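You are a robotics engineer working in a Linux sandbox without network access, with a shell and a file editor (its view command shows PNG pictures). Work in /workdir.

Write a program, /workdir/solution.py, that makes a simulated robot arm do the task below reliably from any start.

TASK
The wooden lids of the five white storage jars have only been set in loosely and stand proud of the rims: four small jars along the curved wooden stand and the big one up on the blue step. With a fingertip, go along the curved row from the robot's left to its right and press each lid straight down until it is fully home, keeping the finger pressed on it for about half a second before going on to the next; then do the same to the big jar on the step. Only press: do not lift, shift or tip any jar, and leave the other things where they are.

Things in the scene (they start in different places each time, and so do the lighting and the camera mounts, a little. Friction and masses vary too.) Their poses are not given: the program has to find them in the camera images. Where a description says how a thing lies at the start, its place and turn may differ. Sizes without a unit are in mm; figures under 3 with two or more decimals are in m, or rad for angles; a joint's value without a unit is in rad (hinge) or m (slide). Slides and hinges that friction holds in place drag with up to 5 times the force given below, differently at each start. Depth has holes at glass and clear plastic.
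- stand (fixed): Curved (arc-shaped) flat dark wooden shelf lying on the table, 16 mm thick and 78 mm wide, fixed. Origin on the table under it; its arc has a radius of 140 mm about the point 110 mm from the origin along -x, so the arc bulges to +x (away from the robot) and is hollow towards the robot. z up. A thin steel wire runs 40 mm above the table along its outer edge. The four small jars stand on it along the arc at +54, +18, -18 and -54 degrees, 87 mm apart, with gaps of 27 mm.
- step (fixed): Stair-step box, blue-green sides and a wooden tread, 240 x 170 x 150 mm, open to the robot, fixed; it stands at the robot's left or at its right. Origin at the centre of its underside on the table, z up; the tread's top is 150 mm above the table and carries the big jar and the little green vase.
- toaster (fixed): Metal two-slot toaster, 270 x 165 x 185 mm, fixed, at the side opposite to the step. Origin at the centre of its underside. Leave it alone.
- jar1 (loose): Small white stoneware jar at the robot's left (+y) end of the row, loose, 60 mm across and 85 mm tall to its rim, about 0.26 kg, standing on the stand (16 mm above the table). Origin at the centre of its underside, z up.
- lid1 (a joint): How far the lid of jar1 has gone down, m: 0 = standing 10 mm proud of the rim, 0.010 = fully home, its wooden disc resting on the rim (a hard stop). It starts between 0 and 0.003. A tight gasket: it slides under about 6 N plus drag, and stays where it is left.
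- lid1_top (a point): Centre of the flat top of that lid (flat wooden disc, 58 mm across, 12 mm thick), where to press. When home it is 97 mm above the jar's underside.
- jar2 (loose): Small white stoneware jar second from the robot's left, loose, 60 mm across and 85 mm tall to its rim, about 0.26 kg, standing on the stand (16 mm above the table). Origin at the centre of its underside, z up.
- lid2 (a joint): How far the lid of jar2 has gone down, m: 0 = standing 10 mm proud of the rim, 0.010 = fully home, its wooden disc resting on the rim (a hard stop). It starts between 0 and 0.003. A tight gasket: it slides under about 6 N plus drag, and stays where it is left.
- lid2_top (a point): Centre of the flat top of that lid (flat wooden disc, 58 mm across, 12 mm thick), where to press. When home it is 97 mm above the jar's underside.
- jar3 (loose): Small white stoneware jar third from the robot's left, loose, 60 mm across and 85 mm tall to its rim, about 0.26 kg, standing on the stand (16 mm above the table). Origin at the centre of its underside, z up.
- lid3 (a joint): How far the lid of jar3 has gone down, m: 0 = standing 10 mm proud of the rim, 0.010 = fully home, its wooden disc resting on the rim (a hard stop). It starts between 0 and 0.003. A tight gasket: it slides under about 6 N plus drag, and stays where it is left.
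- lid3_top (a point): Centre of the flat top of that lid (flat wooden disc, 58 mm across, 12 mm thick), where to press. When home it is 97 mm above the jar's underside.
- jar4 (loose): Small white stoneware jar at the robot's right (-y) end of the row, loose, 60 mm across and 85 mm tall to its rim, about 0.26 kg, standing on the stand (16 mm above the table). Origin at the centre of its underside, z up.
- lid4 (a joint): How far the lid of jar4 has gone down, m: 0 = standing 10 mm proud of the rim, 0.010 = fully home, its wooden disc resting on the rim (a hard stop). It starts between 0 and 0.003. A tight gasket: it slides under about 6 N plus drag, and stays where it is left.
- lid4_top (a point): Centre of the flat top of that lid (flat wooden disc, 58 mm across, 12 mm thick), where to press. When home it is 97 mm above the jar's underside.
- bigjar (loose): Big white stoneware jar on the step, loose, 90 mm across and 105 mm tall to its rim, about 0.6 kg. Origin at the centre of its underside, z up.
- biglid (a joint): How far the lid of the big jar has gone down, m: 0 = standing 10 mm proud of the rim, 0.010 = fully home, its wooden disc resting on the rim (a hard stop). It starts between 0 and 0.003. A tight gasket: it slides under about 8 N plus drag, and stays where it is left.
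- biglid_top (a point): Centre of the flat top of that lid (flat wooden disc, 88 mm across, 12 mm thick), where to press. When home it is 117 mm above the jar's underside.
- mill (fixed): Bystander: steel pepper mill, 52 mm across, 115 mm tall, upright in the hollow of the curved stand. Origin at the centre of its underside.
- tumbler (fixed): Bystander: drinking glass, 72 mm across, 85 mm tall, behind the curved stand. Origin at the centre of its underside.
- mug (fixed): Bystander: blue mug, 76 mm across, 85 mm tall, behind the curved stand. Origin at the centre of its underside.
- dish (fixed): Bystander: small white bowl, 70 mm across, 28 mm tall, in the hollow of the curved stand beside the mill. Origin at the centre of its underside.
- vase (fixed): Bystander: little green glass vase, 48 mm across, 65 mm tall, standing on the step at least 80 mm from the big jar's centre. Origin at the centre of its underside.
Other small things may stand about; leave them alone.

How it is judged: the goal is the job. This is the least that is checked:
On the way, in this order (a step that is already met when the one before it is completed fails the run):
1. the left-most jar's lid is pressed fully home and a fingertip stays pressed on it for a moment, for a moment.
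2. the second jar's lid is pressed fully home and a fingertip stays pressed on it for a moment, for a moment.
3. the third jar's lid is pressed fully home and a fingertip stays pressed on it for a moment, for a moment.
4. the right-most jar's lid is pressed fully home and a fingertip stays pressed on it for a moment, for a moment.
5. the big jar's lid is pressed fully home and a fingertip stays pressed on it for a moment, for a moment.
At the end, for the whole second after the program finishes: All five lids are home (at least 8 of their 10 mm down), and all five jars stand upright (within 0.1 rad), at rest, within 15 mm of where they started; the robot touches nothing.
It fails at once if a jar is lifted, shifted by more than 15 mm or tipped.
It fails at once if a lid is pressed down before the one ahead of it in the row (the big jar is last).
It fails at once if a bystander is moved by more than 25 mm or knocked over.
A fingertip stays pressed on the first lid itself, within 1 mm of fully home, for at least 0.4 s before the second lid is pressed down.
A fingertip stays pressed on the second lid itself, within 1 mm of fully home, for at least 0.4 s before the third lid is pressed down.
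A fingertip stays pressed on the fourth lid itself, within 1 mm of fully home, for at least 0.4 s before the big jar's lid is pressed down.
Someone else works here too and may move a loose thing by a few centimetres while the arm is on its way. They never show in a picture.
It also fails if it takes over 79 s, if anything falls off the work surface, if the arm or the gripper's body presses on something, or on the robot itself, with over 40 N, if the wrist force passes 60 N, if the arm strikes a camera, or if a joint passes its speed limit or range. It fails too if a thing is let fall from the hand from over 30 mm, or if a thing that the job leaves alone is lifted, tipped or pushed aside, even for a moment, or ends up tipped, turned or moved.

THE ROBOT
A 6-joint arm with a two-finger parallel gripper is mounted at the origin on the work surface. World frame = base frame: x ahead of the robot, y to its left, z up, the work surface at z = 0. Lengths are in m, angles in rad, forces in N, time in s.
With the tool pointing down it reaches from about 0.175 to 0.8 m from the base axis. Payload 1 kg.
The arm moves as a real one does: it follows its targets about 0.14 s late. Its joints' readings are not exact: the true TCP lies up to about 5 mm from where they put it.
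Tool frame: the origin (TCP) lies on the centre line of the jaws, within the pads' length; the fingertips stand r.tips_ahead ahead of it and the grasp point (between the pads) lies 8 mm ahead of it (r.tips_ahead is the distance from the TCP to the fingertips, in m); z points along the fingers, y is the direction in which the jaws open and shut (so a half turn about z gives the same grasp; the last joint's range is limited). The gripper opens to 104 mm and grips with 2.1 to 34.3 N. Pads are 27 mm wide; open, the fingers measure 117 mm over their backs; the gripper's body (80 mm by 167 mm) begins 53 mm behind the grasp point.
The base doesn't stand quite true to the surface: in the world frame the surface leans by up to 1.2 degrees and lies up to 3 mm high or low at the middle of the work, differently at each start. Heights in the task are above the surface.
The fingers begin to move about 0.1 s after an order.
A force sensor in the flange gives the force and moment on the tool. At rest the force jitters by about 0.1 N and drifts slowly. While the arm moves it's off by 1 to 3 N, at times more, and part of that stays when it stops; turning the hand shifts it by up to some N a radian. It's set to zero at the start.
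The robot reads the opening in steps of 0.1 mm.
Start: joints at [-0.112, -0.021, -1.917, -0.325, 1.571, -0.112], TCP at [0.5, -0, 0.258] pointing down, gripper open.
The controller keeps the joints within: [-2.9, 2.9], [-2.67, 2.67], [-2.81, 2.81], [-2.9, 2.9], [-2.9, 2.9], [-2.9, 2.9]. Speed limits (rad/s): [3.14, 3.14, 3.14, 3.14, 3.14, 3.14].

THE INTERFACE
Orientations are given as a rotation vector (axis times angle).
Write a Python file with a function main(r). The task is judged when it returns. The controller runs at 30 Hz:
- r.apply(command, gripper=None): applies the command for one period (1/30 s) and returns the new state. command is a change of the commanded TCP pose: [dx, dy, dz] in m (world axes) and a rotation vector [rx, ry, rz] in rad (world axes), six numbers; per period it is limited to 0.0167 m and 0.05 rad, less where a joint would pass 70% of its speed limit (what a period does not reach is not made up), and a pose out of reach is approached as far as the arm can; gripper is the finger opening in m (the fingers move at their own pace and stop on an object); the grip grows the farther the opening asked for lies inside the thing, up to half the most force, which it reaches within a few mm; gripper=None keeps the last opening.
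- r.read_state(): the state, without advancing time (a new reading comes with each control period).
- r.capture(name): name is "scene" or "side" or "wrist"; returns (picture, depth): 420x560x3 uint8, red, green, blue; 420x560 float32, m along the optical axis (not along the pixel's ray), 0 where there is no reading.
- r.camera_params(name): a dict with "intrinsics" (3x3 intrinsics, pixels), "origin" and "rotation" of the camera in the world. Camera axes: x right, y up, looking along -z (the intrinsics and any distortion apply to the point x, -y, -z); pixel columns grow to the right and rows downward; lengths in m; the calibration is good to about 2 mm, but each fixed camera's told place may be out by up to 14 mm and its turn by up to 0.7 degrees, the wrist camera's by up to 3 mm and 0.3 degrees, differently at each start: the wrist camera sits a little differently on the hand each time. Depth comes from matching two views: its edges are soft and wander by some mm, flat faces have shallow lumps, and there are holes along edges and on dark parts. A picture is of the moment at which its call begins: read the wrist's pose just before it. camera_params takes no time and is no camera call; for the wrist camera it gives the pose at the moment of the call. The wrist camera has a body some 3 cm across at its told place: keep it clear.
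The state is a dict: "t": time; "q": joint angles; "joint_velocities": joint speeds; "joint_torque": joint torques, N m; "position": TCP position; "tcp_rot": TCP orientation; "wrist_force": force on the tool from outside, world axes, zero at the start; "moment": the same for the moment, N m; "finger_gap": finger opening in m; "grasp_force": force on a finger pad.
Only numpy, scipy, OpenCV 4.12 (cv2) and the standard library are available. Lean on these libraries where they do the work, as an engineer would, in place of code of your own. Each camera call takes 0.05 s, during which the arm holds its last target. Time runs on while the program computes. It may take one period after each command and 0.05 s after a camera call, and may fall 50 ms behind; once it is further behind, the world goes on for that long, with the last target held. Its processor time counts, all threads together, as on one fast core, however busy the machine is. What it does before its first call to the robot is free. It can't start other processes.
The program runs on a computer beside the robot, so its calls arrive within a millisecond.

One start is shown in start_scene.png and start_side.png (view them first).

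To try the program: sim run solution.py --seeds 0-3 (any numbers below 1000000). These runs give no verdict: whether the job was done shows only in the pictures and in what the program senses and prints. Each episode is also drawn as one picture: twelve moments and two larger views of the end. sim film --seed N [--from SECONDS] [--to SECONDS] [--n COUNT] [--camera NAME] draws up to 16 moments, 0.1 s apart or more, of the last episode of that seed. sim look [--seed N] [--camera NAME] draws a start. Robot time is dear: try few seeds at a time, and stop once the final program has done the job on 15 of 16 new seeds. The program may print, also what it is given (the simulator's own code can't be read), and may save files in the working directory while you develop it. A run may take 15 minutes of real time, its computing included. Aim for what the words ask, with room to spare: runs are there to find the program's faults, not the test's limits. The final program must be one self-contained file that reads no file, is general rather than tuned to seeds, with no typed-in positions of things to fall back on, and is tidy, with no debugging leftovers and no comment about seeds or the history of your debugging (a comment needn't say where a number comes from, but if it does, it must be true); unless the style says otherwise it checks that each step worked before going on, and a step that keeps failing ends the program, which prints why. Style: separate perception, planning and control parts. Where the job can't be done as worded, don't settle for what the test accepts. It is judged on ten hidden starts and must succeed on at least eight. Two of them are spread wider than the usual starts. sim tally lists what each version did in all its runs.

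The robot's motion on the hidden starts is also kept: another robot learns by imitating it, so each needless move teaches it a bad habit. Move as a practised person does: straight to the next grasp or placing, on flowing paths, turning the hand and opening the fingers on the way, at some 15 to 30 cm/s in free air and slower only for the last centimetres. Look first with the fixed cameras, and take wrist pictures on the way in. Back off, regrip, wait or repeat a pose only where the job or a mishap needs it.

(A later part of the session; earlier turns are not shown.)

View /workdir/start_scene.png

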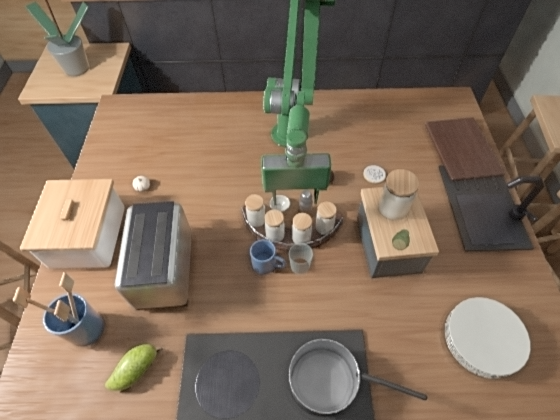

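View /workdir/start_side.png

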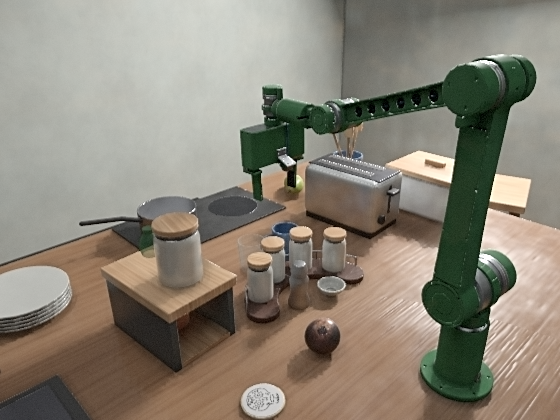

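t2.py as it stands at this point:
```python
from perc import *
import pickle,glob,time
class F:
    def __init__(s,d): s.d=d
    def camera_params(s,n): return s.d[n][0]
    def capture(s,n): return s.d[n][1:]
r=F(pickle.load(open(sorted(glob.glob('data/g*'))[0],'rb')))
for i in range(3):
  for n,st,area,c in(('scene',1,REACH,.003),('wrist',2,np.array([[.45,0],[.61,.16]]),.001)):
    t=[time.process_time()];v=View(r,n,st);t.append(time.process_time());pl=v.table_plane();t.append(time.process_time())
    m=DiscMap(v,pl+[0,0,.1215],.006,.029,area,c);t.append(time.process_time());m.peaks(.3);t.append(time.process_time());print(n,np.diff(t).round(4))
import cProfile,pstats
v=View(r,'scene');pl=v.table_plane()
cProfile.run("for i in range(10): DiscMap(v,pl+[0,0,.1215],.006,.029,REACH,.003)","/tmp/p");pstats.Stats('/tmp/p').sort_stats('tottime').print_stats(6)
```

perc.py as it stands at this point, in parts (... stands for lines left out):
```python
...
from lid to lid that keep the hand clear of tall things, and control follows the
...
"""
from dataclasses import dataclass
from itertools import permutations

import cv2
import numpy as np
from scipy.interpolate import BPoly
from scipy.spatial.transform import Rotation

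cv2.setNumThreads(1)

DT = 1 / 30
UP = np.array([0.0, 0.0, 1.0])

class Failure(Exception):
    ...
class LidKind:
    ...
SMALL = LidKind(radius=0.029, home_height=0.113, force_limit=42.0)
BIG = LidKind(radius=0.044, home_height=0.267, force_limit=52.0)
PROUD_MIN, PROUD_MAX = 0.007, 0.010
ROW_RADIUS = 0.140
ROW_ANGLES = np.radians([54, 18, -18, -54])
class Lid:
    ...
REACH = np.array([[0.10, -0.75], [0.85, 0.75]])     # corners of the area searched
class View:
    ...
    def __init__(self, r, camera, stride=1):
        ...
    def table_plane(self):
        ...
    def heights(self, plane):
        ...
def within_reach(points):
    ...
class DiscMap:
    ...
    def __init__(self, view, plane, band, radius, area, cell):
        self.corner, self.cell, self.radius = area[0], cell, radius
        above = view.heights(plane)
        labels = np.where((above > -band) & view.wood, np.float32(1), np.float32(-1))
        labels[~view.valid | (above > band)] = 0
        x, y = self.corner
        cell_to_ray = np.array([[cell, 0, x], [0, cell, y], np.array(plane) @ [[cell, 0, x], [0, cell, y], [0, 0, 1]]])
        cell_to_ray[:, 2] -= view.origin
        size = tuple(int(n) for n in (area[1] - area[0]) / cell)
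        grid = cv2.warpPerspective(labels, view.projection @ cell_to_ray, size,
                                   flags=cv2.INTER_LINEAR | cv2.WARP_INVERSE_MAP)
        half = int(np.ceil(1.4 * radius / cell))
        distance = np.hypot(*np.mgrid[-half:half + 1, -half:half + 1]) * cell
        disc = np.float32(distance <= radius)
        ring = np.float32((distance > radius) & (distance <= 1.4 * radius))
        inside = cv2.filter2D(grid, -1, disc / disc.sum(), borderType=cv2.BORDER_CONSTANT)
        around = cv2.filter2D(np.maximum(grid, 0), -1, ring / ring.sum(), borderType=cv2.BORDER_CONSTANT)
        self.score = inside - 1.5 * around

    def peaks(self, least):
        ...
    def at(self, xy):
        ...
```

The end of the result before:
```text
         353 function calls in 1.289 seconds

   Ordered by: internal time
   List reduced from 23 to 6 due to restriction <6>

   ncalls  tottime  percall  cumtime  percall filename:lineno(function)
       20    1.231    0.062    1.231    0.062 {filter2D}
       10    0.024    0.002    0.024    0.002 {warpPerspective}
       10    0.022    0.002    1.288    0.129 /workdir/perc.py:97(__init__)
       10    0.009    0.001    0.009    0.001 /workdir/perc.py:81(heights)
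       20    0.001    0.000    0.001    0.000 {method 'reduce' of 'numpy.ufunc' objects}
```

```bash
cd /workdir; python3 - <<'E'
s=open('perc.py').read()
s=s.replace("from scipy.spatial.tr","from scipy.signal import fftconvolve\nfrom scipy.spatial.tr")
s=s.replace("cv2.filter2D(grid, -1, disc / disc.sum(), borderType=cv2.BORDER_CONSTANT)",'fftconvolve(grid, disc / disc.sum(), mode="same")')
s=s.replace("cv2.filter2D(np.maximum(grid, 0), -1, ring / ring.sum(), borderType=cv2.BORDER_CONSTANT)",'fftconvolve(np.maximum(grid, 0), ring / ring.sum(), mode="same")')
open('perc.py','w').write(s)
E
python3 t2.py | head -6
cat perc.py - > exp.py <<'E'

import pickle,time
def main(r):
    log=[];pics=[]
    v=View(r,'wrist',2);pl=v.table_plane()
    ps=sorted(DiscMap(v,pl+[0,0,.1215],.006,.029,np.array([[.3,-.3],[.7,.3]]),.002).peaks(.5),key=lambda p:-p[1])
    s=r.read_state();cmd=s['position'].copy()
    def step(p,tag):
        nonlocal cmd,s
        s=r.apply(np.r_[p-cmd,0,0,0],0.0);cmd=np.array(p);log.append((tag,cmd.copy(),s))
    def go(p,T):
        a=cmd.copy();n=int(T*30)
        for i in range(1,n+1):
            u=i/n;step(a+(p-a)*(10*u**3-15*u**4+6*u**5),'go')
    for k,p in enumerate(ps[:3]):
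        z=pl@[*p,1]+.1215+.019
        go(np.r_[p,z+.03],1.2 if k==0 else .8)
        pics.append((r.camera_params('wrist'),)+tuple(r.capture('wrist')))
        go(np.r_[p,z+.008],.5)
        f0=s['wrist_force'][2];print('lid tcp z',z,p)
        sp=(.008,.015,.025)[k]
        for i in range(150):
            f=s['wrist_force'][2]-f0
            step(cmd-[0,0,min(sp,.002*(36-f))*DT],'press%d'%k)
            if f>34:break
        for i in range(15): step(cmd,'hold')
        pics.append((r.camera_params('wrist'),)+tuple(r.capture('wrist')))
        go(np.r_[p,z+.03],.6)
    pickle.dump((log,pics),open('exp.pkl','wb'))
E
sim run exp.py --seeds 0
python3 - <<'E'
import pickle,numpy as np,cv2
np.set_printoptions(precision=1,suppress=True,linewidth=200)
log,pics=pickle.load(open('/workdir/exp.pkl','rb'))
for t,c,s in log[::2]: print('%.2f'%s['t'],t,c*1e3,s['position']*1e3,s['wrist_force'],s['finger_gap'],round(s['grasp_force'],1))
cv2.imwrite('/workdir/pics/e.png',np.vstack([np.hstack([p[1] for p in pics[i::2]]) for i in(0,1)])[...,::-1])
E
```

View /workdir/pics/e.png

```text
scene [0.0122 0.0053 0.0218 0.0006]
wrist [0.0041 0.0026 0.0073 0.0002]
scene [0.0075 0.0052 0.018  0.0006]
wrist [0.0034 0.0031 0.0066 0.0002]
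scene [0.0084 0.0067 0.0159 0.0005]
wrist [0.0035 0.0022 0.0052 0.0002]
seed 0: ran (18.92 s)
  peaks (forces smoothed over 0.04 s; joint_speed as a share of its limit): {'wrist_N': 36.94, 'joint_speed': 0.36}
  printed:
    lid tcp z 0.14511407973353216 [0.548 0.128]
    lid tcp z 0.14432149114194257 [0.558 0.042]
    lid tcp z 0.1433255753621167 [ 0.516 -0.034]
seed 0 drawn, picture: /workdir/pics/film_7_0.png
1 run
0.08 go [498.    1.6 254.8] [498.    1.6 254.8] [-0.1 -0.3  0.1] 0.1037 0.0
0.15 go [498.2   2.2 254.4] [498.    1.6 254.8] [-0.   0.1 -0.1] 0.1037 0.0
0.22 go [499.1   4.3 253.1] [498.    1.6 254.9] [-0.2  0.1 -0.2] 0.09406199999999999 0.0
0.28 go [500.7   8.4 250.6] [498.8   1.9 255.3] [ 0.  -0.8  0.3] 0.077226 0.0
0.35 go [503.2  14.7 246.6] [500.    3.  254.3] [-0.3  0.5  0.5] 0.058682 0.0
0.42 go [506.5  23.2 241.2] [502.1   5.8 251.9] [-1.  -1.1  0.1] 0.03965 0.0
0.48 go [510.6  33.5 234.7] [505.   12.8 248.1] [ 0.1 -0.5  0.1] 0.020496 0.0
0.55 go [515.3  45.4 227.2] [508.6  21.3 243. ] [-0.4 -0.3 -0.6] 0.005612 0.0
0.62 go [520.4  58.2 219.1] [512.9  31.8 236.6] [-0.6 -0.2  0. ] 0.0013419999999999999 0.0
0.68 go [525.6  71.4 210.8] [517.5  43.5 229.2] [-1.3  0.1  0.3] 0.000488 0.0
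0.75 go [530.7  84.2 202.7] [522.4  56.1 221.3] [-1.1 -0.8  0.8] 0.000488 0.0
0.82 go [535.4  96.1 195.3] [527.3  69.1 213.2] [-1.2 -0.4  0.4] 0.000488 0.0
0.88 go [539.5 106.4 188.7] [532.   82.6 205.3] [-0.7 -0.7 -0.4] 0.000488 0.0
0.95 go [542.8 114.9 183.4] [536.2  96.1 197.9] [-0.5  0.6 -0.4] 0.000488 0.0
1.02 go [545.3 121.2 179.4] [540.  106.  191.4] [ 0.4 -0.1 -0.3] 0.000488 0.0
1.08 go [546.9 125.3 176.8] [543.1 114.4 186.1] [-0.2  0.6 -0. ] 0.000488 0.0
1.15 go [547.7 127.4 175.5] [545.7 120.3 182.3] [ 0.2  0.2 -0.3] 0.000488 0.0
1.22 go [548.  128.  175.1] [547.6 124.  179.9] [ 0.4  0.3 -0.5] 0.000488 0.0
1.33 go [548.  128.  175.1] [549.3 126.4 178.2] [-0.5  0.1  0.1] 0.000488 0.0
1.40 go [548.  128.  173.8] [549.7 126.6 178. ] [-0.2  0.2 -0.1] 0.000488 0.0
1.47 go [548.  128.  170.5] [550.1 126.6 177.7] [-0.3  0.1  0.2] 0.000488 0.0
1.53 go [548.  128.  165.5] [551.  126.7 176.9] [-0.4  0.2  0.4] 0.000488 0.0
1.60 go [548.  128.  160.1] [551.4 126.7 174.1] [-0.1  0.7  0.3] 0.000488 0.0
1.67 go [548.  128.  155.8] [551.  126.7 169. ] [0.3 0.1 0.1] 0.000488 0.0
1.73 go [548.  128.  153.5] [550.6 126.6 163.7] [ 0.2  0.4 -0.2] 0.000488 0.0
1.80 go [548.  128.  153.1] [550.2 126.6 159.6] [-0.1  0.1 -0.3] 0.000488 0.0
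1.87 press0 [548.  128.  152.6] [550.1 126.5 157.3] [ 0.1  0.1 -0. ] 0.000488 0.0
1.93 press0 [548. 128. 152.] [550.1 126.5 156.2] [0.3 0.2 0.1] 0.000488 0.0
2.00 press0 [548.  128.  151.5] [550.2 126.5 155.6] [0.1 0.  0.2] 0.000488 0.0
2.07 press0 [548. 128. 151.] [550.2 126.5 155. ] [ 0.2 -0.  -0.3] 0.000488 0.0
2.13 press0 [548.  128.  150.4] [550.1 126.5 154.4] [-0.   0.3 -0.1] 0.000488 0.0
2.20 press0 [548.  128.  149.9] [550.1 126.5 153.9] [-0.3  0.2 -0.1] 0.000488 0.0
2.27 press0 [548.  128.  149.4] [550.1 126.5 153.3] [-0.3  0.1  0.2] 0.000488 0.0
2.33 press0 [548.  128.  148.8] [550.1 126.5 152.7] [ 0.   0.7 -0. ] 0.000488 0.0
2.40 press0 [548.  128.  148.3] [550.  126.5 152.1] [-0.2  0.4 -0.2] 0.000488 0.0
2.47 press0 [548.  128.  147.8] [550.  126.5 151.6] [-0.   0.3  0. ] 0.000488 0.0
2.53 press0 [548.  128.  147.2] [550.  126.5 151. ] [-0.6  0.   0.2] 0.000488 0.0
2.60 press0 [548.  128.  146.7] [550.  126.5 150.5] [-0.1  0.1  0.1] 0.000488 0.0
2.67 press0 [548.  128.  146.2] [550.  126.5 150. ] [-0.   0.1  0. ] 0.000488 0.0
2.73 press0 [548.  128.  145.6] [550.  126.5 149.4] [-0.1  0.2 -0.2] 0.000488 0.0
2.80 press0 [548.  128.  145.1] [550.  126.5 148.9] [ 0.2  0.  -0.1] 0.000488 0.0
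2.87 press0 [548.  128.  144.6] [550.  126.5 148.4] [-0.3 -0.1  0.2] 0.000488 0.0
2.93 press0 [548. 128. 144.] [550.  126.5 147.8] [0.2 0.1 0. ] 0.000488 0.0
3.00 press0 [548.  128.  143.5] [550.  126.4 147.3] [ 0.  -0.4  0.1] 0.000488 0.0
3.07 press0 [548. 128. 143.] [550.  126.4 146.8] [0.2 0.2 0.1] 0.000488 0.0
3.13 press0 [548.  128.  142.4] [550.  126.4 146.2] [ 0.   0.2 -0.2] 0.000488 0.0
3.20 press0 [548.  128.  141.9] [550.3 126.4 146.1] [-0.8 -0.3  1.9] 0.000488 0.9
3.27 press0 [548.  128.  141.4] [550.6 126.5 146.1] [-0.9 -0.   3.2] 0.000488 1.5
3.33 press0 [548.  128.  140.8] [550.9 126.5 146.2] [-1.6 -0.2  4.5] 0.000488 2.2
3.40 press0 [548.  128.  140.3] [551.2 126.5 146.2] [-2.3 -0.4  6.5] 0.000488 3.1
3.47 press0 [548.  128.  139.8] [551.6 126.6 146.3] [-2.9 -0.1  7.3] 0.000488 3.7
3.53 press0 [548.  128.  139.2] [551.9 126.6 146.3] [-2.9 -0.1  8.4] 0.000488 4.2
3.60 press0 [548.  128.  138.7] [552.3 126.6 146.4] [-3.6 -0.3  9.3] 0.000488 4.7
3.67 press0 [548.  128.  138.2] [552.6 126.6 146.5] [-3.5 -0.6 10.3] 0.000488 5.2
3.73 press0 [548.  128.  137.6] [553.  126.6 146.6] [-3.7 -0.5 11.2] 0.000488 5.7
3.80 press0 [548.  128.  137.1] [553.3 126.6 146.6] [-3.8 -0.6 11.7] 0.000488 5.9
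3.87 press0 [548.  128.  136.6] [553.4 126.6 146.3] [-3.8 -0.7 11.8] 0.000488 5.9
3.93 press0 [548. 128. 136.] [553.5 126.6 145.8] [-4.1 -0.5 11.5] 0.000488 6.0
4.00 press0 [548.  128.  135.5] [553.5 126.6 145.2] [-4.3 -0.3 11.9] 0.000488 6.0
4.07 press0 [548. 128. 135.] [553.5 126.6 144.7] [-3.9 -0.3 12.6] 0.000488 6.0
4.13 press0 [548.  128.  134.4] [553.4 126.6 144.2] [-3.6 -1.1 12.4] 0.000488 6.0
4.20 press0 [548.  128.  133.9] [553.4 126.6 143.6] [-3.8 -0.4 12.3] 0.000488 6.0
4.27 press0 [548.  128.  133.4] [553.4 126.7 143.1] [-3.6 -0.6 12.2] 0.000488 6.0
4.33 press0 [548.  128.  132.8] [553.4 126.7 142.5] [-3.9 -0.5 12. ] 0.000488 6.0
4.40 press0 [548.  128.  132.3] [553.4 126.7 142. ] [-4.2 -0.5 12.1] 0.000488 6.0
4.47 press0 [548.  128.  131.8] [553.4 126.7 141.4] [-3.9 -0.5 11.7] 0.000488 6.0
4.53 press0 [548.  128.  131.2] [553.4 126.7 140.8] [-3.9 -0.4 11.9] 0.000488 6.0
4.60 press0 [548.  128.  130.7] [553.4 126.7 140.3] [-3.7 -0.4 12.2] 0.000488 6.0
4.67 press0 [548.  128.  130.2] [553.4 126.7 139.7] [-4.  -1.  11.9] 0.000488 6.0
4.73 press0 [548.  128.  129.6] [553.4 126.7 139.2] [-3.8 -0.8 12.3] 0.000488 6.0
4.80 press0 [548.  128.  129.1] [553.3 126.7 138.6] [-3.9 -0.6 12. ] 0.000488 6.0
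4.87 press0 [548.  128.  128.6] [553.3 126.7 138.1] [-4.1 -0.8 12.3] 0.000488 6.0
4.93 press0 [548. 128. 128.] [553.3 126.7 137.5] [-3.9 -0.3 12.1] 0.000488 6.0
5.00 press0 [548.  128.  127.5] [553.3 126.7 137. ] [-4.2 -0.6 12.2] 0.000488 6.0
5.07 press0 [548. 128. 127.] [553.6 126.7 136.9] [-4.6 -1.  13.9] 0.000488 6.9
5.13 press0 [548.  128.  126.4] [554.  126.7 137. ] [-5.2 -1.  15. ] 0.000488 7.4
5.20 press0 [548.  128.  125.9] [554.4 126.7 137.1] [-5.4 -1.  15.9] 0.000488 7.9
5.27 press0 [548.  128.  125.4] [554.7 126.7 137.2] [-5.2 -1.2 17.4] 0.000488 8.5
5.33 press0 [548.  128.  124.8] [555.1 126.7 137.3] [-5.7 -1.  18.3] 0.000488 9.0
5.40 press0 [548.  128.  124.3] [555.7 126.7 137.4] [-5.8 -0.6 17.9] 0.000488 9.0
5.47 press0 [548.  128.  123.8] [556.3 126.7 137.6] [-5.9 -1.  19.4] 0.000488 9.5
5.53 press0 [548.  128.  123.2] [556.7 126.7 137.7] [-5.8 -1.2 20.1] 0.000488 10.0
5.60 press0 [548.  128.  122.7] [557.  126.7 137.8] [-6.3 -1.3 21.3] 0.000488 10.5
5.67 press0 [548.  128.  122.2] [557.3 126.7 137.8] [-6.  -1.1 21.8] 0.000488 10.6
5.73 press0 [548.  128.  121.6] [557.6 126.7 137.9] [-5.8 -1.3 22.1] 0.000488 10.6
5.80 press0 [548.  128.  121.1] [557.8 126.7 138. ] [-5.9 -1.  21.4] 0.000488 10.6
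5.87 press0 [548.  128.  120.6] [558.  126.7 138. ] [-6.2 -1.1 22.6] 0.000488 11.0
5.93 press0 [548. 128. 120.] [558.7 126.8 138.2] [-5.6 -0.8 21.6] 0.000488 10.6
6.00 press0 [548.  128.  119.5] [559.3 126.9 138.4] [-5.2 -0.9 21.8] 0.000488 10.5
6.07 press0 [548. 128. 119.] [560.  126.9 138.6] [-5.2 -0.8 22.1] 0.000488 10.6
6.13 press0 [548.  128.  118.4] [560.3 126.9 138.6] [-6.  -1.2 23.1] 0.000488 11.3
6.20 press0 [548.  128.  117.9] [560.7 127.  138.7] [-5.8 -1.1 24.3] 0.000488 11.8
6.27 press0 [548.  128.  117.4] [561.  127.  138.7] [-6.1 -1.6 24.9] 0.000488 12.2
6.33 press0 [548.  128.  116.8] [561.4 127.  138.8] [-6.  -1.4 25.9] 0.000488 12.6
6.40 press0 [548.  128.  116.3] [561.7 127.1 138.9] [-6.2 -1.5 26.7] 0.000488 13.0
6.47 press0 [548.  128.  115.8] [562.1 127.1 138.9] [-6.5 -1.4 27.9] 0.000488 13.4
6.53 press0 [548.  128.  115.2] [562.4 127.1 139. ] [-6.4 -1.7 28.8] 0.000488 13.8
6.60 press0 [548.  128.  114.7] [562.8 127.1 139. ] [-6.4 -1.6 29.5] 0.000488 14.2
6.67 press0 [548.  128.  114.2] [563.1 127.1 139.1] [-6.3 -1.6 30.2] 0.000488 14.6
6.73 press0 [548.  128.  113.6] [563.5 127.1 139.2] [-6.3 -1.6 31.3] 0.000488 15.0
6.80 press0 [548.  128.  113.1] [563.8 127.1 139.2] [-6.7 -1.4 32.1] 0.000488 15.4
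6.87 hold [548.  128.  113.1] [564.2 127.1 139.3] [-6.7 -1.4 32.6] 0.000488 15.7
6.93 hold [548.  128.  113.1] [564.4 127.1 139.3] [-6.5 -1.4 33. ] 0.000488 15.8
7.00 hold [548.  128.  113.1] [564.5 127.1 139.3] [-6.6 -1.1 32.8] 0.000488 15.8
7.07 hold [548.  128.  113.1] [564.5 127.1 139.3] [-6.6 -1.5 32.9] 0.000488 15.8
7.13 hold [548.  128.  113.1] [564.5 127.  139.3] [-6.8 -1.5 32.7] 0.000488 15.8
7.20 hold [548.  128.  113.1] [564.5 127.  139.3] [-6.6 -1.3 32.7] 0.000488 15.8
7.27 hold [548.  128.  113.1] [564.5 127.  139.3] [-7.  -1.4 32.7] 0.000488 15.8
7.38 go [548.  128.  113.2] [564.5 127.  139.3] [-6.4 -1.7 32.8] 0.000488 15.8
7.45 go [548.  128.  115.3] [564.5 127.  139.3] [-6.4 -1.5 32.9] 0.000488 15.8
7.52 go [548.  128.  121.5] [564.3 127.  139.3] [-5.8 -1.3 31.1] 0.000488 14.9
7.58 go [548.  128.  131.6] [562.  126.8 138.9] [-4.1 -1.  22.5] 0.000488 11.0
7.65 go [548.  128.  144.1] [557.5 126.6 137.9] [-3.2 -0.9 16.5] 0.000488 7.6
7.72 go [548.  128.  156.6] [550.6 126.3 137. ] [-0.4  0.9 -2.3] 0.000488 0.0
7.78 go [548.  128.  166.7] [548.2 125.2 143.2] [-0.   0.6 -1.6] 0.000488 0.0
7.85 go [548.  128.  172.9] [548.4 126.  154. ] [0.2 0.7 0.1] 0.000488 0.0
7.92 go [548. 128. 175.] [548.9 125.4 163.5] [-0.2  1.1  0.6] 0.000488 0.0
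7.98 go [548.  127.9 175.1] [549.  125.7 169.7] [-0.5 -0.2 -0. ] 0.000488 0.0
8.05 go [548.2 126.6 175.1] [549.1 126.1 173.1] [ 0.1  0.6 -0.4] 0.000488 0.0
8.12 go [548.6 122.5 175.1] [549.2 125.8 174.6] [-0.3  0.6 -0.1] 0.000488 0.0
8.18 go [549.5 114.9 175. ] [549.5 123.8 175.5] [-0.2  0.7 -0.2] 0.000488 0.0
8.25 go [550.8 104.3 174.9] [550.5 119.3 176.5] [-0.2  0.3  0. ] 0.000488 0.0
8.32 go [552.2  91.7 174.8] [552.1 111.8 177.6] [-0.1  0.6  0.2] 0.000488 0.0
8.38 go [553.8  78.3 174.7] [553.5 101.5 178. ] [-0.6  0.6  0.5] 0.000488 0.0
8.45 go [555.2  65.7 174.5] [555.   89.4 177.9] [-0.7  0.5  0.3] 0.000488 0.0
8.52 go [556.5  55.1 174.4] [556.4  76.7 177.8] [-0.7  0.6 -0.2] 0.000488 0.0
8.58 go [557.4  47.5 174.4] [557.8  64.3 177.7] [ 0.   0.4 -0.8] 0.000488 0.0
8.65 go [557.8  43.4 174.3] [559.   52.4 177.6] [-0.1 -1.1 -0.8] 0.000488 0.0
8.72 go [558.   42.1 174.3] [559.8  45.  177.7] [0.2 0.  0.5] 0.000488 0.0
8.83 go [558.   42.  174.3] [560.2  40.  177.7] [-0.2  0.2 -0.2] 0.000488 0.0
8.90 go [558.  42. 173.] [560.2  39.7 177.6] [-0.3  0.3 -0.2] 0.000488 0.0
8.97 go [558.   42.  169.7] [560.2  40.  177.5] [-0.5 -0.1  0.3] 0.000488 0.0
9.03 go [558.   42.  164.7] [560.4  40.8 176.2] [-0.1 -0.4  1. ] 0.000488 0.0
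9.10 go [558.   42.  159.3] [560.2  42.3 172.7] [-0.4  0.3  0.2] 0.000488 0.0
9.17 go [558.  42. 155.] [560.   42.1 167.7] [ 0.1 -0.5  0.1] 0.000488 0.0
9.23 go [558.   42.  152.7] [559.8  42.2 162.6] [-0.3  0.1 -0.2] 0.000488 0.0
9.30 go [558.   42.  152.3] [559.6  42.2 158.5] [-0.  -0.2 -0.3] 0.000488 0.0
9.37 press1 [558.   42.  151.3] [559.7  41.7 156.3] [ 0.3  0.2 -0.3] 0.000488 0.0
9.43 press1 [558.   42.  150.3] [559.9  41.3 155.2] [-0.1  0.   0.2] 0.000488 0.0
9.50 press1 [558.   42.  149.3] [560.   41.  154.2] [-0.2  0.1 -0.1] 0.000488 0.0
9.57 press1 [558.   42.  148.3] [560.1  40.8 153.2] [ 0.  -0.   0.3] 0.000488 0.0
9.63 press1 [558.   42.  147.3] [560.1  40.6 152.2] [0.1 0.1 0.1] 0.000488 0.0
9.70 press1 [558.   42.  146.3] [560.1  40.5 151.1] [-0.1 -0.2  0.2] 0.000488 0.0
9.77 press1 [558.   42.  145.3] [560.1  40.5 150.1] [-0.4  0.1  0.3] 0.000488 0.0
9.83 press1 [558.   42.  144.3] [560.   40.4 149.1] [-0.  -0.1  0.5] 0.000488 0.0
9.90 press1 [558.   42.  143.3] [560.   40.4 148.1] [-0.3  0.2  0.2] 0.000488 0.0
9.97 press1 [558.   42.  142.3] [560.   40.4 147. ] [-0.6 -0.2 -0.1] 0.000488 0.0
10.03 press1 [558.   42.  141.3] [560.   40.4 146. ] [-0.1  0.3 -0.2] 0.000488 0.0
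10.10 press1 [558.   42.  140.3] [560.   40.4 145. ] [-0.   0.1  0.5] 0.000488 0.0
10.17 press1 [558.   42.  139.3] [560.2  40.4 144.3] [-1.   0.4  2.1] 0.000488 0.9
10.23 press1 [558.   42.  138.3] [560.9  40.4 144.4] [-1.9  0.1  4.6] 0.000488 2.3
10.30 press1 [558.   42.  137.3] [561.5  40.3 144.5] [-2.2 -0.3  7.1] 0.000488 3.3
10.37 press1 [558.   42.  136.3] [561.8  40.3 144.1] [-2.7 -0.2  7.2] 0.000488 3.5
10.43 press1 [558.   42.  135.3] [561.9  40.3 143.3] [-2.3 -0.1  7. ] 0.000488 3.5
10.50 press1 [558.   42.  134.3] [561.9  40.3 142.3] [-2.4  0.2  7.5] 0.000488 3.5
10.57 press1 [558.   42.  133.3] [561.9  40.3 141.3] [-2.7 -0.2  7.2] 0.000488 3.5
10.63 press1 [558.   42.  132.3] [561.9  40.3 140.3] [-2.3 -0.3  7.5] 0.000488 3.5
10.70 press1 [558.   42.  131.3] [561.9  40.3 139.3] [-2.1  0.   7.5] 0.000488 3.5
10.77 press1 [558.   42.  130.3] [561.9  40.3 138.3] [-2.9  0.1  7.6] 0.000488 3.5
10.83 press1 [558.   42.  129.3] [561.8  40.3 137.2] [-2.8 -0.1  7.4] 0.000488 3.5
10.90 press1 [558.   42.  128.3] [561.8  40.3 136.2] [-2.4  0.2  7.5] 0.000488 3.5
10.97 press1 [558.   42.  127.3] [562.1  40.3 135.6] [-3.1  0.2  9.1] 0.000488 4.4
11.03 press1 [558.   42.  126.3] [562.8  40.2 135.8] [-4.  -0.2 11.9] 0.000488 5.8
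11.10 press1 [558.   42.  125.3] [563.5  40.1 135.9] [-4.7 -0.5 13.9] 0.000488 6.9
11.17 press1 [558.   42.  124.3] [564.2  40.  136.1] [-5.7  0.  15.8] 0.000488 7.9
11.23 press1 [558.   42.  123.3] [564.8  39.9 136.2] [-5.7  0.3 17.9] 0.000488 8.9
11.30 press1 [558.   42.  122.3] [565.9  39.7 136.6] [-5.9 -0.2 18.2] 0.000488 8.9
11.37 press1 [558.   42.  121.3] [566.6  39.6 136.7] [-6.4 -0.1 20.8] 0.000488 10.2
11.43 press1 [558.   42.  120.3] [567.2  39.5 136.9] [-6.1  0.2 21.2] 0.000488 10.5
11.50 press1 [558.   42.  119.3] [567.7  39.5 137. ] [-6.2  0.1 20.9] 0.000488 10.5
11.57 press1 [558.   42.  118.3] [568.4  39.4 137.2] [-6.3  0.1 22. ] 0.000488 10.8
11.63 press1 [558.   42.  117.3] [569.6  39.4 137.5] [-5.9 -0.4 22.1] 0.000488 10.5
11.70 press1 [558.   42.  116.3] [570.6  39.3 137.7] [-6.  -0.5 23.6] 0.000488 11.5
11.77 press1 [558.   42.  115.3] [571.3  39.3 137.8] [-6.1 -0.7 25.5] 0.000488 12.4
11.83 press1 [558.   42.  114.3] [571.9  39.2 137.9] [-6.3 -0.5 26.9] 0.000488 13.2
11.90 press1 [558.   42.  113.3] [572.6  39.1 138. ] [-5.9 -0.7 28.6] 0.000488 13.9
11.97 press1 [558.   42.  112.4] [573.2  39.1 138.1] [-6.3 -0.4 30.2] 0.000488 14.7
12.03 press1 [558.   42.  111.8] [573.8  39.  138.2] [-6.4 -1.  31.5] 0.000488 15.3
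12.10 press1 [558.   42.  111.2] [574.3  38.9 138.3] [-6.9 -0.8 32.8] 0.000488 15.9
12.17 press1 [558.   42.  110.9] [574.7  38.9 138.4] [-7.7 -0.7 34.1] 0.000488 16.4
12.23 hold [558.   42.  110.8] [575.   38.9 138.4] [-8.3 -0.4 35.2] 0.000488 16.8
12.30 hold [558.   42.  110.8] [575.1  38.9 138.4] [-9.1 -0.3 35.4] 0.000488 17.0
12.37 hold [558.   42.  110.8] [575.2  38.9 138.4] [-8.9 -0.5 35.8] 0.000488 17.0
12.43 hold [558.   42.  110.8] [575.2  38.9 138.4] [-9.3 -0.3 35.8] 0.000488 17.0
12.50 hold [558.   42.  110.8] [575.2  38.9 138.4] [-9.  -0.5 36. ] 0.000488 17.0
12.57 hold [558.   42.  110.8] [575.2  38.9 138.4] [-9.1 -0.3 35.6] 0.000488 17.0
12.63 hold [558.   42.  110.8] [575.2  38.9 138.4] [-9.3 -0.3 36.1] 0.000488 17.0
12.70 hold [558.   42.  110.8] [575.2  38.9 138.4] [-9.  -0.3 35.7] 0.000488 17.0
12.82 go [558.   42.  111.5] [575.2  38.9 138.4] [-9.2 -0.5 35.5] 0.000488 17.0
12.88 go [558.   42.  115.6] [575.2  38.9 138.4] [-9.1 -0.3 35.8] 0.000488 17.0
12.95 go [558.   42.  124.1] [574.3  38.9 138.4] [-5.6 -0.8 29.3] 0.000488 14.0
13.02 go [558.  42. 136.] [570.9  39.1 137.8] [-4.3 -0.9 20.4] 0.000488 9.9
13.08 go [558.   42.  149.1] [564.3  39.7 136.3] [-1.8 -0.   6.5] 0.000488 2.9
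13.15 go [558.  42. 161.] [559.1  39.8 138.1] [ 0.1 -0.2 -1.8] 0.000488 0.0
13.22 go [558.   42.  169.5] [558.3  40.  147.6] [-0.3 -0.2 -0.2] 0.000488 0.0
13.28 go [558.   42.  173.6] [558.9  40.2 158.4] [-0.2 -0.2 -0.4] 0.000488 0.0
13.35 go [558.   42.  174.3] [559.1  40.2 166.5] [0.4 0.  0.5] 0.000488 0.0
13.42 go [557.8  41.6 174.3] [559.2  40.1 171.2] [-0.1  0.5  0.1] 0.000488 0.0
13.48 go [556.5  39.3 174.3] [559.1  40.2 173.4] [-0.5  0.6 -0.2] 0.000488 0.0
13.55 go [553.7  34.1 174.2] [558.8  39.2 174.8] [-0.2  0.8 -0.7] 0.000488 0.0
13.62 go [549.2  26.  174.1] [558.   36.4 176.5] [ 0.1  0.8 -0.4] 0.000488 0.0
13.68 go [543.4  15.7 174. ] [555.1  30.9 176.8] [0.7 0.9 0. ] 0.000488 0.0
13.75 go [537.    4.  173.8] [550.6  22.9 176.8] [0.  0.9 0.1] 0.000488 0.0
13.82 go [530.6  -7.7 173.7] [545.1  12.9 176.7] [-0.3 -0.2 -0.3] 0.000488 0.0
13.88 go [524.8 -18.  173.5] [539.    1.7 176.6] [-0.5 -0.2 -0.5] 0.000488 0.0
13.95 go [520.3 -26.1 173.4] [533.   -9.3 176.5] [-1.1  0.2  0.4] 0.000488 0.0
14.02 go [517.5 -31.3 173.4] [527.6 -19.9 176.3] [-0.6  0.2  0.2] 0.000488 0.0
14.08 go [516.2 -33.6 173.3] [523.2 -29.7 176.2] [-0.4 -1.8  0.9] 0.000488 0.0
14.15 go [516.  -34.  173.3] [520.4 -33.5 176.2] [-0.2  0.9 -0.1] 0.000488 0.0
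14.27 go [516.  -34.  172.9] [518.4 -36.3 176.1] [-0.4 -0.1  0.1] 0.000488 0.0
14.33 go [516.  -34.  170.6] [518.2 -36.3 176. ] [0.1 0.2 0. ] 0.000488 0.0
14.40 go [516.  -34.  166.3] [518.2 -35.8 175.6] [ 0.2 -0.3  0. ] 0.000488 0.0
14.47 go [516. -34. 161.] [518.5 -34.7 173.8] [ 0.2 -0.2  0.8] 0.000488 0.0
14.53 go [516.  -34.  155.9] [518.5 -33.5 169.6] [0.4 0.2 0.7] 0.000488 0.0
14.60 go [516.  -34.  152.6] [518.2 -34.  164.4] [0.  0.4 0.2] 0.000488 0.0
14.67 go [516.  -34.  151.4] [518.  -33.7 159.6] [0.  0.6 0.2] 0.000488 0.0
14.73 press2 [516.  -34.  150.5] [517.9 -34.2 156.4] [-0.1 -0.   0. ] 0.000488 0.0
14.80 press2 [516.  -34.  148.8] [518.  -34.6 154.7] [-0.1 -0.1  0.3] 0.000488 0.0
14.87 press2 [516.  -34.  147.2] [518.1 -34.9 153.3] [-0.3  0.1 -0.1] 0.000488 0.0
14.93 press2 [516.  -34.  145.5] [518.1 -35.2 151.7] [ 0.  0. -0.] 0.000488 0.0
15.00 press2 [516.  -34.  143.8] [518.1 -35.3 150. ] [-0.4  0.  -0. ] 0.000488 0.0
15.07 press2 [516.  -34.  142.2] [518.1 -35.5 148.3] [-0.3  0.2  0.4] 0.000488 0.0
15.13 press2 [516.  -34.  140.5] [518.1 -35.5 146.6] [-0.6  0.3  0.3] 0.000488 0.0
15.20 press2 [516.  -34.  138.8] [518.1 -35.6 144.9] [-0.2 -0.3  0.3] 0.000488 0.0
15.27 press2 [516.  -34.  137.2] [518.8 -35.7 144.2] [-2.   0.3  5.7] 0.000488 2.9
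15.33 press2 [516.  -34.  135.5] [519.9 -36.  144.5] [-3.1  0.6  9.1] 0.000488 4.6
15.40 press2 [516.  -34.  133.8] [521.1 -36.4 144.7] [-3.7  0.5 12.2] 0.000488 5.9
15.47 press2 [516.  -34.  132.2] [521.7 -36.5 144. ] [-3.9  0.5 12.2] 0.000488 6.1
15.53 press2 [516.  -34.  130.5] [521.8 -36.6 142.7] [-4.   0.4 12.4] 0.000488 6.1
15.60 press2 [516.  -34.  128.8] [521.9 -36.6 141.1] [-3.7  0.  12.8] 0.000488 6.2
15.67 press2 [516.  -34.  127.2] [521.9 -36.6 139.4] [-3.4  0.7 12.3] 0.000488 6.2
15.73 press2 [516.  -34.  125.5] [521.8 -36.5 137.7] [-3.4  0.8 12.9] 0.000488 6.2
15.80 press2 [516.  -34.  123.8] [521.8 -36.5 135.9] [-4.1  0.9 12.5] 0.000488 6.2
15.87 press2 [516.  -34.  122.2] [522.7 -36.8 135.6] [-5.4  1.2 18.3] 0.000488 8.9
15.93 press2 [516.  -34.  120.5] [524.3 -37.3 136. ] [-5.2  1.3 20. ] 0.000488 9.8
16.00 press2 [516.  -34.  118.8] [525.2 -37.5 136.3] [-5.6  1.  21. ] 0.000488 10.2
16.07 press2 [516.  -34.  117.2] [526.4 -37.8 136.5] [-5.9  0.5 22.2] 0.000488 10.9
16.13 press2 [516.  -34.  115.5] [528.4 -38.2 137. ] [-5.   0.5 23.3] 0.000488 11.2
16.20 press2 [516. -34. 114.] [529.5 -38.5 137.2] [-6.3  0.3 27.1] 0.000488 13.3
16.27 press2 [516.  -34.  112.9] [530.6 -38.8 137.4] [-6.4  0.  30.4] 0.000488 14.6
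16.33 press2 [516.  -34.  112.3] [531.5 -39.  137.5] [-6.8  0.4 32.4] 0.000488 15.5
16.40 press2 [516.  -34.  111.8] [532.2 -39.1 137.6] [-7.3  0.2 33.4] 0.000488 16.1
16.47 press2 [516.  -34.  111.5] [532.7 -39.2 137.7] [-7.2  0.5 34.3] 0.000488 16.5
16.53 hold [516.  -34.  111.5] [533.  -39.2 137.7] [-7.3  0.7 35. ] 0.000488 16.7
16.60 hold [516.  -34.  111.5] [533.2 -39.2 137.8] [-7.1  0.7 35.2] 0.000488 16.8
16.67 hold [516.  -34.  111.5] [533.2 -39.3 137.8] [-7.2  0.9 35.1] 0.000488 16.8
16.73 hold [516.  -34.  111.5] [533.2 -39.3 137.8] [-7.2  1.  35.2] 0.000488 16.8
16.80 hold [516.  -34.  111.5] [533.3 -39.3 137.8] [-7.1  0.9 35.2] 0.000488 16.8
16.87 hold [516.  -34.  111.5] [533.3 -39.3 137.8] [-7.2  1.  34.8] 0.000488 16.8
16.93 hold [516.  -34.  111.5] [533.3 -39.3 137.8] [-7.1  0.9 35.1] 0.000488 16.8
17.05 go [516.  -34.  111.6] [533.3 -39.3 137.8] [-7.2  0.7 34.9] 0.000488 16.8
17.12 go [516.  -34.  113.7] [533.3 -39.3 137.8] [-7.2  0.9 35. ] 0.000488 16.8
17.18 go [516.  -34.  119.9] [533.  -39.2 137.8] [-6.4  0.7 32.7] 0.000488 15.7
17.25 go [516. -34. 130.] [530.7 -38.8 137.5] [-5.1  0.3 24. ] 0.000488 11.5
17.32 go [516.  -34.  142.4] [525.9 -37.9 136.4] [-2.1  0.2 15.9] 0.000488 7.5
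17.38 go [516.  -34.  154.9] [518.9 -36.  135.8] [-0.2 -0.3 -2.4] 0.000488 0.0
17.45 go [516. -34. 165.] [516.4 -35.7 142.5] [-0.7 -0.2 -1.5] 0.000488 0.0
17.52 go [516.  -34.  171.1] [516.8 -35.6 153.4] [-0.   0.9 -1. ] 0.000488 0.0
17.58 go [516.  -34.  173.2] [517.2 -35.6 162.7] [-0.1  0.4 -0.2] 0.000488 0.0
```

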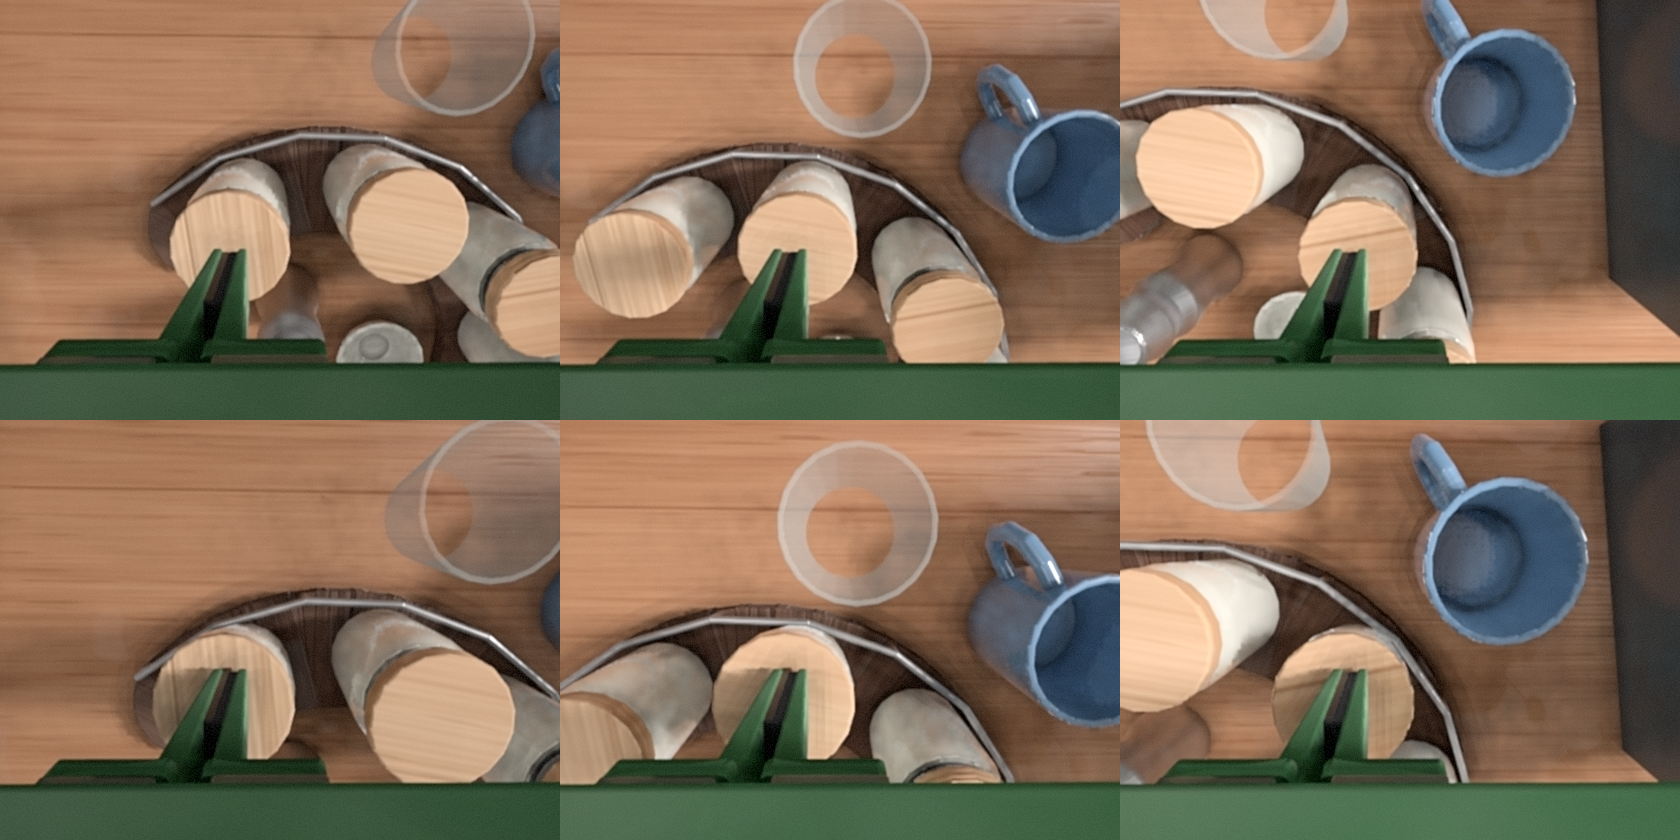

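```bash
cd /workdir; cat > t3.py <<'E'
from perc import *
import pickle
np.set_printoptions(precision=4,suppress=True,linewidth=200)
log,pics=pickle.load(open('exp.pkl','rb'))
class F:
    def __init__(s,d): s.d=d
    def camera_params(s,n): return s.d[0]
    def capture(s,n): return s.d[1:]
ps=[(.548,.128),(.558,.042),(.516,-.034)]
for i,p in enumerate(pics):
    v=View(F(p),'wrist');pl=v.table_plane();h=v.heights(pl)
    for c in ps:
        s=v.valid&v.wood&(np.linalg.norm(v.points[...,:2]-c,axis=-1)<.024)&(abs(h-.118)<.012)
        if s.sum()<1500: continue
        P=v.points[s];A=np.c_[P[:,:2]-c,np.ones(len(P))];co=np.linalg.lstsq(A,h[s],rcond=None)[0]
        m=DiscMap(v,pl+[0,0,co[2]],.006,.029,np.array(c)+[[-.07],[.07]],.001)
        print(i,pl,c,'tilt,h',co,[(q,round(m.at(q),2)) for q in m.peaks(.3)[:1]])
for t,c,s in log[40:215:8]:
    print(t,s['q'],s['joint_torque'].round(2),(Rotation.from_rotvec(s['tcp_rot'])*Rotation.from_rotvec([np.pi,0,0]).inv()).as_rotvec(),s['wrist_force'].round(1),s['moment'].round(2))
E
python3 t3.py
```

View /workdir/pics/film_7_0.png

```text
0 [ 0.0053  0.0114 -0.0001] (0.548, 0.128) tilt,h [-0.0105  0.0023  0.1232] [(array([0.548, 0.129]), 0.65)]
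0 [ 0.0053  0.0114 -0.0001] (0.558, 0.042) tilt,h [0.0026 0.     0.1221] [(array([0.558, 0.044]), 0.9)]
0 [ 0.0053  0.0114 -0.0001] (0.516, -0.034) tilt,h [-0.001   0.0098  0.1224] [(array([ 0.517, -0.029]), 0.59)]
1 [ 0.0053  0.0117 -0.0002] (0.548, 0.128) tilt,h [-0.1382  0.0297  0.118 ] [(array([0.559, 0.129]), 0.34)]
1 [ 0.0053  0.0117 -0.0002] (0.558, 0.042) tilt,h [-0.002   0.0007  0.1221] [(array([0.558, 0.045]), 0.9)]
2 [ 0.0052  0.0107 -0.    ] (0.548, 0.128) tilt,h [0.0003 0.0001 0.1131] [(array([0.548, 0.127]), 0.91)]
2 [ 0.0052  0.0107 -0.    ] (0.558, 0.042) tilt,h [-0.0105  0.0058  0.1223] [(array([0.558, 0.043]), 0.64)]
2 [ 0.0052  0.0107 -0.    ] (0.516, -0.034) tilt,h [-0.0045 -0.0001  0.1227] [(array([ 0.517, -0.032]), 0.81)]
3 [0.0046 0.0108 0.0003] (0.548, 0.128) tilt,h [-0.0251 -0.0288  0.1132] [(array([0.548, 0.126]), 0.37)]
3 [0.0046 0.0108 0.0003] (0.558, 0.042) tilt,h [-0.1298  0.0319  0.1179] [(array([0.57 , 0.041]), 0.35)]
4 [ 0.0059  0.0091 -0.    ] (0.558, 0.042) tilt,h [-0.001   0.0019  0.113 ] [(array([0.557, 0.041]), 0.91)]
4 [ 0.0059  0.0091 -0.    ] (0.516, -0.034) tilt,h [-0.0107  0.0054  0.1228] [(array([ 0.516, -0.034]), 0.62)]
5 [0.0056 0.0088 0.    ] (0.558, 0.042) tilt,h [-0.001   0.0002  0.1131] [(array([0.557, 0.04 ]), 0.64)]
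5 [0.0056 0.0088 0.    ] (0.516, -0.034) tilt,h [-0.1087  0.0285  0.1178] [(array([ 0.528, -0.037]), 0.34)]
go [ 0.1271  0.255  -1.8496 -0.5346  1.5712  0.1272] [ 0.22 -9.25  8.63 -2.05 -0.07  0.06] [ 0.0005 -0.0008 -0.0001] [-0.3  0.1  0.2] [0.   0.01 0.  ]
go [ 0.1271  0.2778 -1.8654 -0.5736  1.5709  0.1273] [-0.09 -9.86  7.35 -2.11 -0.07  0.02] [ 0.0003 -0.0012 -0.0001] [ 0.2  0.4 -0.2] [-0.    0.01 -0.  ]
press0 [ 0.1271  0.2903 -1.8752 -0.5953  1.5708  0.1273] [-0.27 -9.61  7.07 -2.05 -0.06 -0.04] [ 0.0001 -0.0005 -0.0001] [0.1 0.  0.2] [ 0.01 -0.    0.  ]
press0 [ 0.1271  0.2939 -1.878  -0.6016  1.5708  0.1271] [-0.44 -9.61  7.03 -2.06 -0.06 -0.06] [ 0.     -0.0004  0.0001] [-0.3  0.1  0.2] [ 0.01  0.02 -0.01]
press0 [ 0.1271  0.2976 -1.8805 -0.6074  1.5708  0.1269] [-0.61 -9.62  7.01 -2.05 -0.06 -0.05] [ 0.     -0.0002  0.0002] [-0.6  0.   0.2] [ 0.01  0.01 -0.  ]
press0 [ 0.1271  0.3013 -1.8827 -0.6133  1.5708  0.1269] [-0.78 -9.64  6.98 -2.05 -0.07 -0.05] [ 0.     -0.0001  0.0002] [ 0.2  0.  -0.1] [ 0.01  0.01 -0.  ]
press0 [ 0.1269  0.3049 -1.885  -0.6192  1.5708  0.1269] [-0.73 -9.65  6.96 -2.04 -0.07 -0.07] [ 0.     -0.0001  0.    ] [0.2 0.2 0.1] [ 0.   -0.01  0.  ]
press0 [ 0.1269  0.3075 -1.8856 -0.6263  1.5708  0.1249] [-0.77 -7.51  5.65 -1.66 -0.07  0.06] [ 0.0005 -0.004   0.002 ] [-1.6 -0.2  4.5] [-0.02  0.32  0.01]
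press0 [ 0.1269  0.3094 -1.8854 -0.6339  1.5704  0.1226] [-0.77 -5.15  4.18 -1.18 -0.06  0.06] [ 0.0009 -0.0098  0.0043] [-3.6 -0.3  9.3] [-0.07  0.66  0.02]
press0 [ 0.1269  0.3116 -1.8855 -0.641   1.5698  0.1226] [-0.77 -3.91  3.29 -0.89 -0.05  0.06] [ 0.0008 -0.0147  0.0042] [-3.8 -0.7 11.8] [-0.1   0.78  0.01]
press0 [ 0.1269  0.3154 -1.8876 -0.6468  1.5698  0.1226] [-0.77 -3.96  3.33 -0.92 -0.07  0.07] [ 0.0008 -0.0147  0.0043] [-3.6 -1.1 12.4] [-0.09  0.78  0.01]
press0 [ 0.1269  0.3192 -1.8897 -0.6526  1.5699  0.1226] [-0.77 -3.99  3.36 -0.93 -0.06  0.07] [ 0.0009 -0.0145  0.0043] [-4.2 -0.5 12.1] [-0.1   0.81  0.01]
press0 [ 0.1269  0.3231 -1.8919 -0.6584  1.57    0.1226] [-0.77 -4.01  3.39 -0.95 -0.06  0.07] [ 0.001  -0.0143  0.0043] [-4.  -1.  11.9] [-0.1   0.83  0.02]
press0 [ 0.1269  0.327  -1.8939 -0.6642  1.5701  0.1226] [-0.77 -4.04  3.42 -0.97 -0.06  0.05] [ 0.0011 -0.014   0.0043] [-3.9 -0.3 12.1] [-0.1   0.85  0.02]
press0 [ 0.1269  0.3296 -1.8944 -0.6719  1.5695  0.1226] [-0.78 -2.09  2.45 -0.53 -0.07  0.05] [ 0.001  -0.0187  0.0043] [-5.4 -1.  15.9] [-0.14  1.08  0.01]
press0 [ 0.1269  0.332  -1.8942 -0.6828  1.5679  0.1226] [-0.77 -0.54  1.37 -0.12 -0.06  0.06] [ 0.0005 -0.0275  0.0043] [-5.9 -1.  19.4] [-0.15  1.19  0.01]
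press0 [ 0.1269  0.3338 -1.8941 -0.6902  1.5673  0.1226] [-0.77  0.63  0.28  0.18 -0.04  0.06] [ 0.0006 -0.0333  0.0042] [-5.8 -1.3 22.1] [-0.18  1.23  0.01]
press0 [ 0.1269  0.3364 -1.892  -0.6964  1.567   0.1226] [-0.77  0.66  0.01  0.27 -0.02  0.05] [ 0.001  -0.039   0.0042] [-5.2 -0.9 21.8] [-0.18  1.15  0.01]
press0 [ 0.1269  0.339  -1.8909 -0.7044  1.5666  0.1226] [-0.77  2.74 -1.01  0.76  0.02  0.06] [ 0.0014 -0.0454  0.0042] [-6.1 -1.6 24.9] [-0.23  1.21  0.01]
press0 [ 0.1268  0.3412 -1.8906 -0.7124  1.5663  0.1226] [-0.67  4.87 -2.02  1.25  0.03  0.05] [ 0.0019 -0.0515  0.0041] [-6.4 -1.7 28.8] [-0.26  1.25  0.02]
press0 [ 0.1267  0.3434 -1.8904 -0.7205  1.5659  0.1226] [-0.61  6.94 -3.02  1.76  0.07  0.05] [ 0.0023 -0.0577  0.0039] [-6.7 -1.4 32.1] [-0.27  1.27  0.01]
hold [ 0.1265  0.3444 -1.8902 -0.7242  1.5659  0.1226] [-0.58  7.5  -3.41  1.92  0.09  0.06] [ 0.0026 -0.0605  0.0037] [-6.6 -1.5 32.9] [-0.27  1.25  0.02]
```

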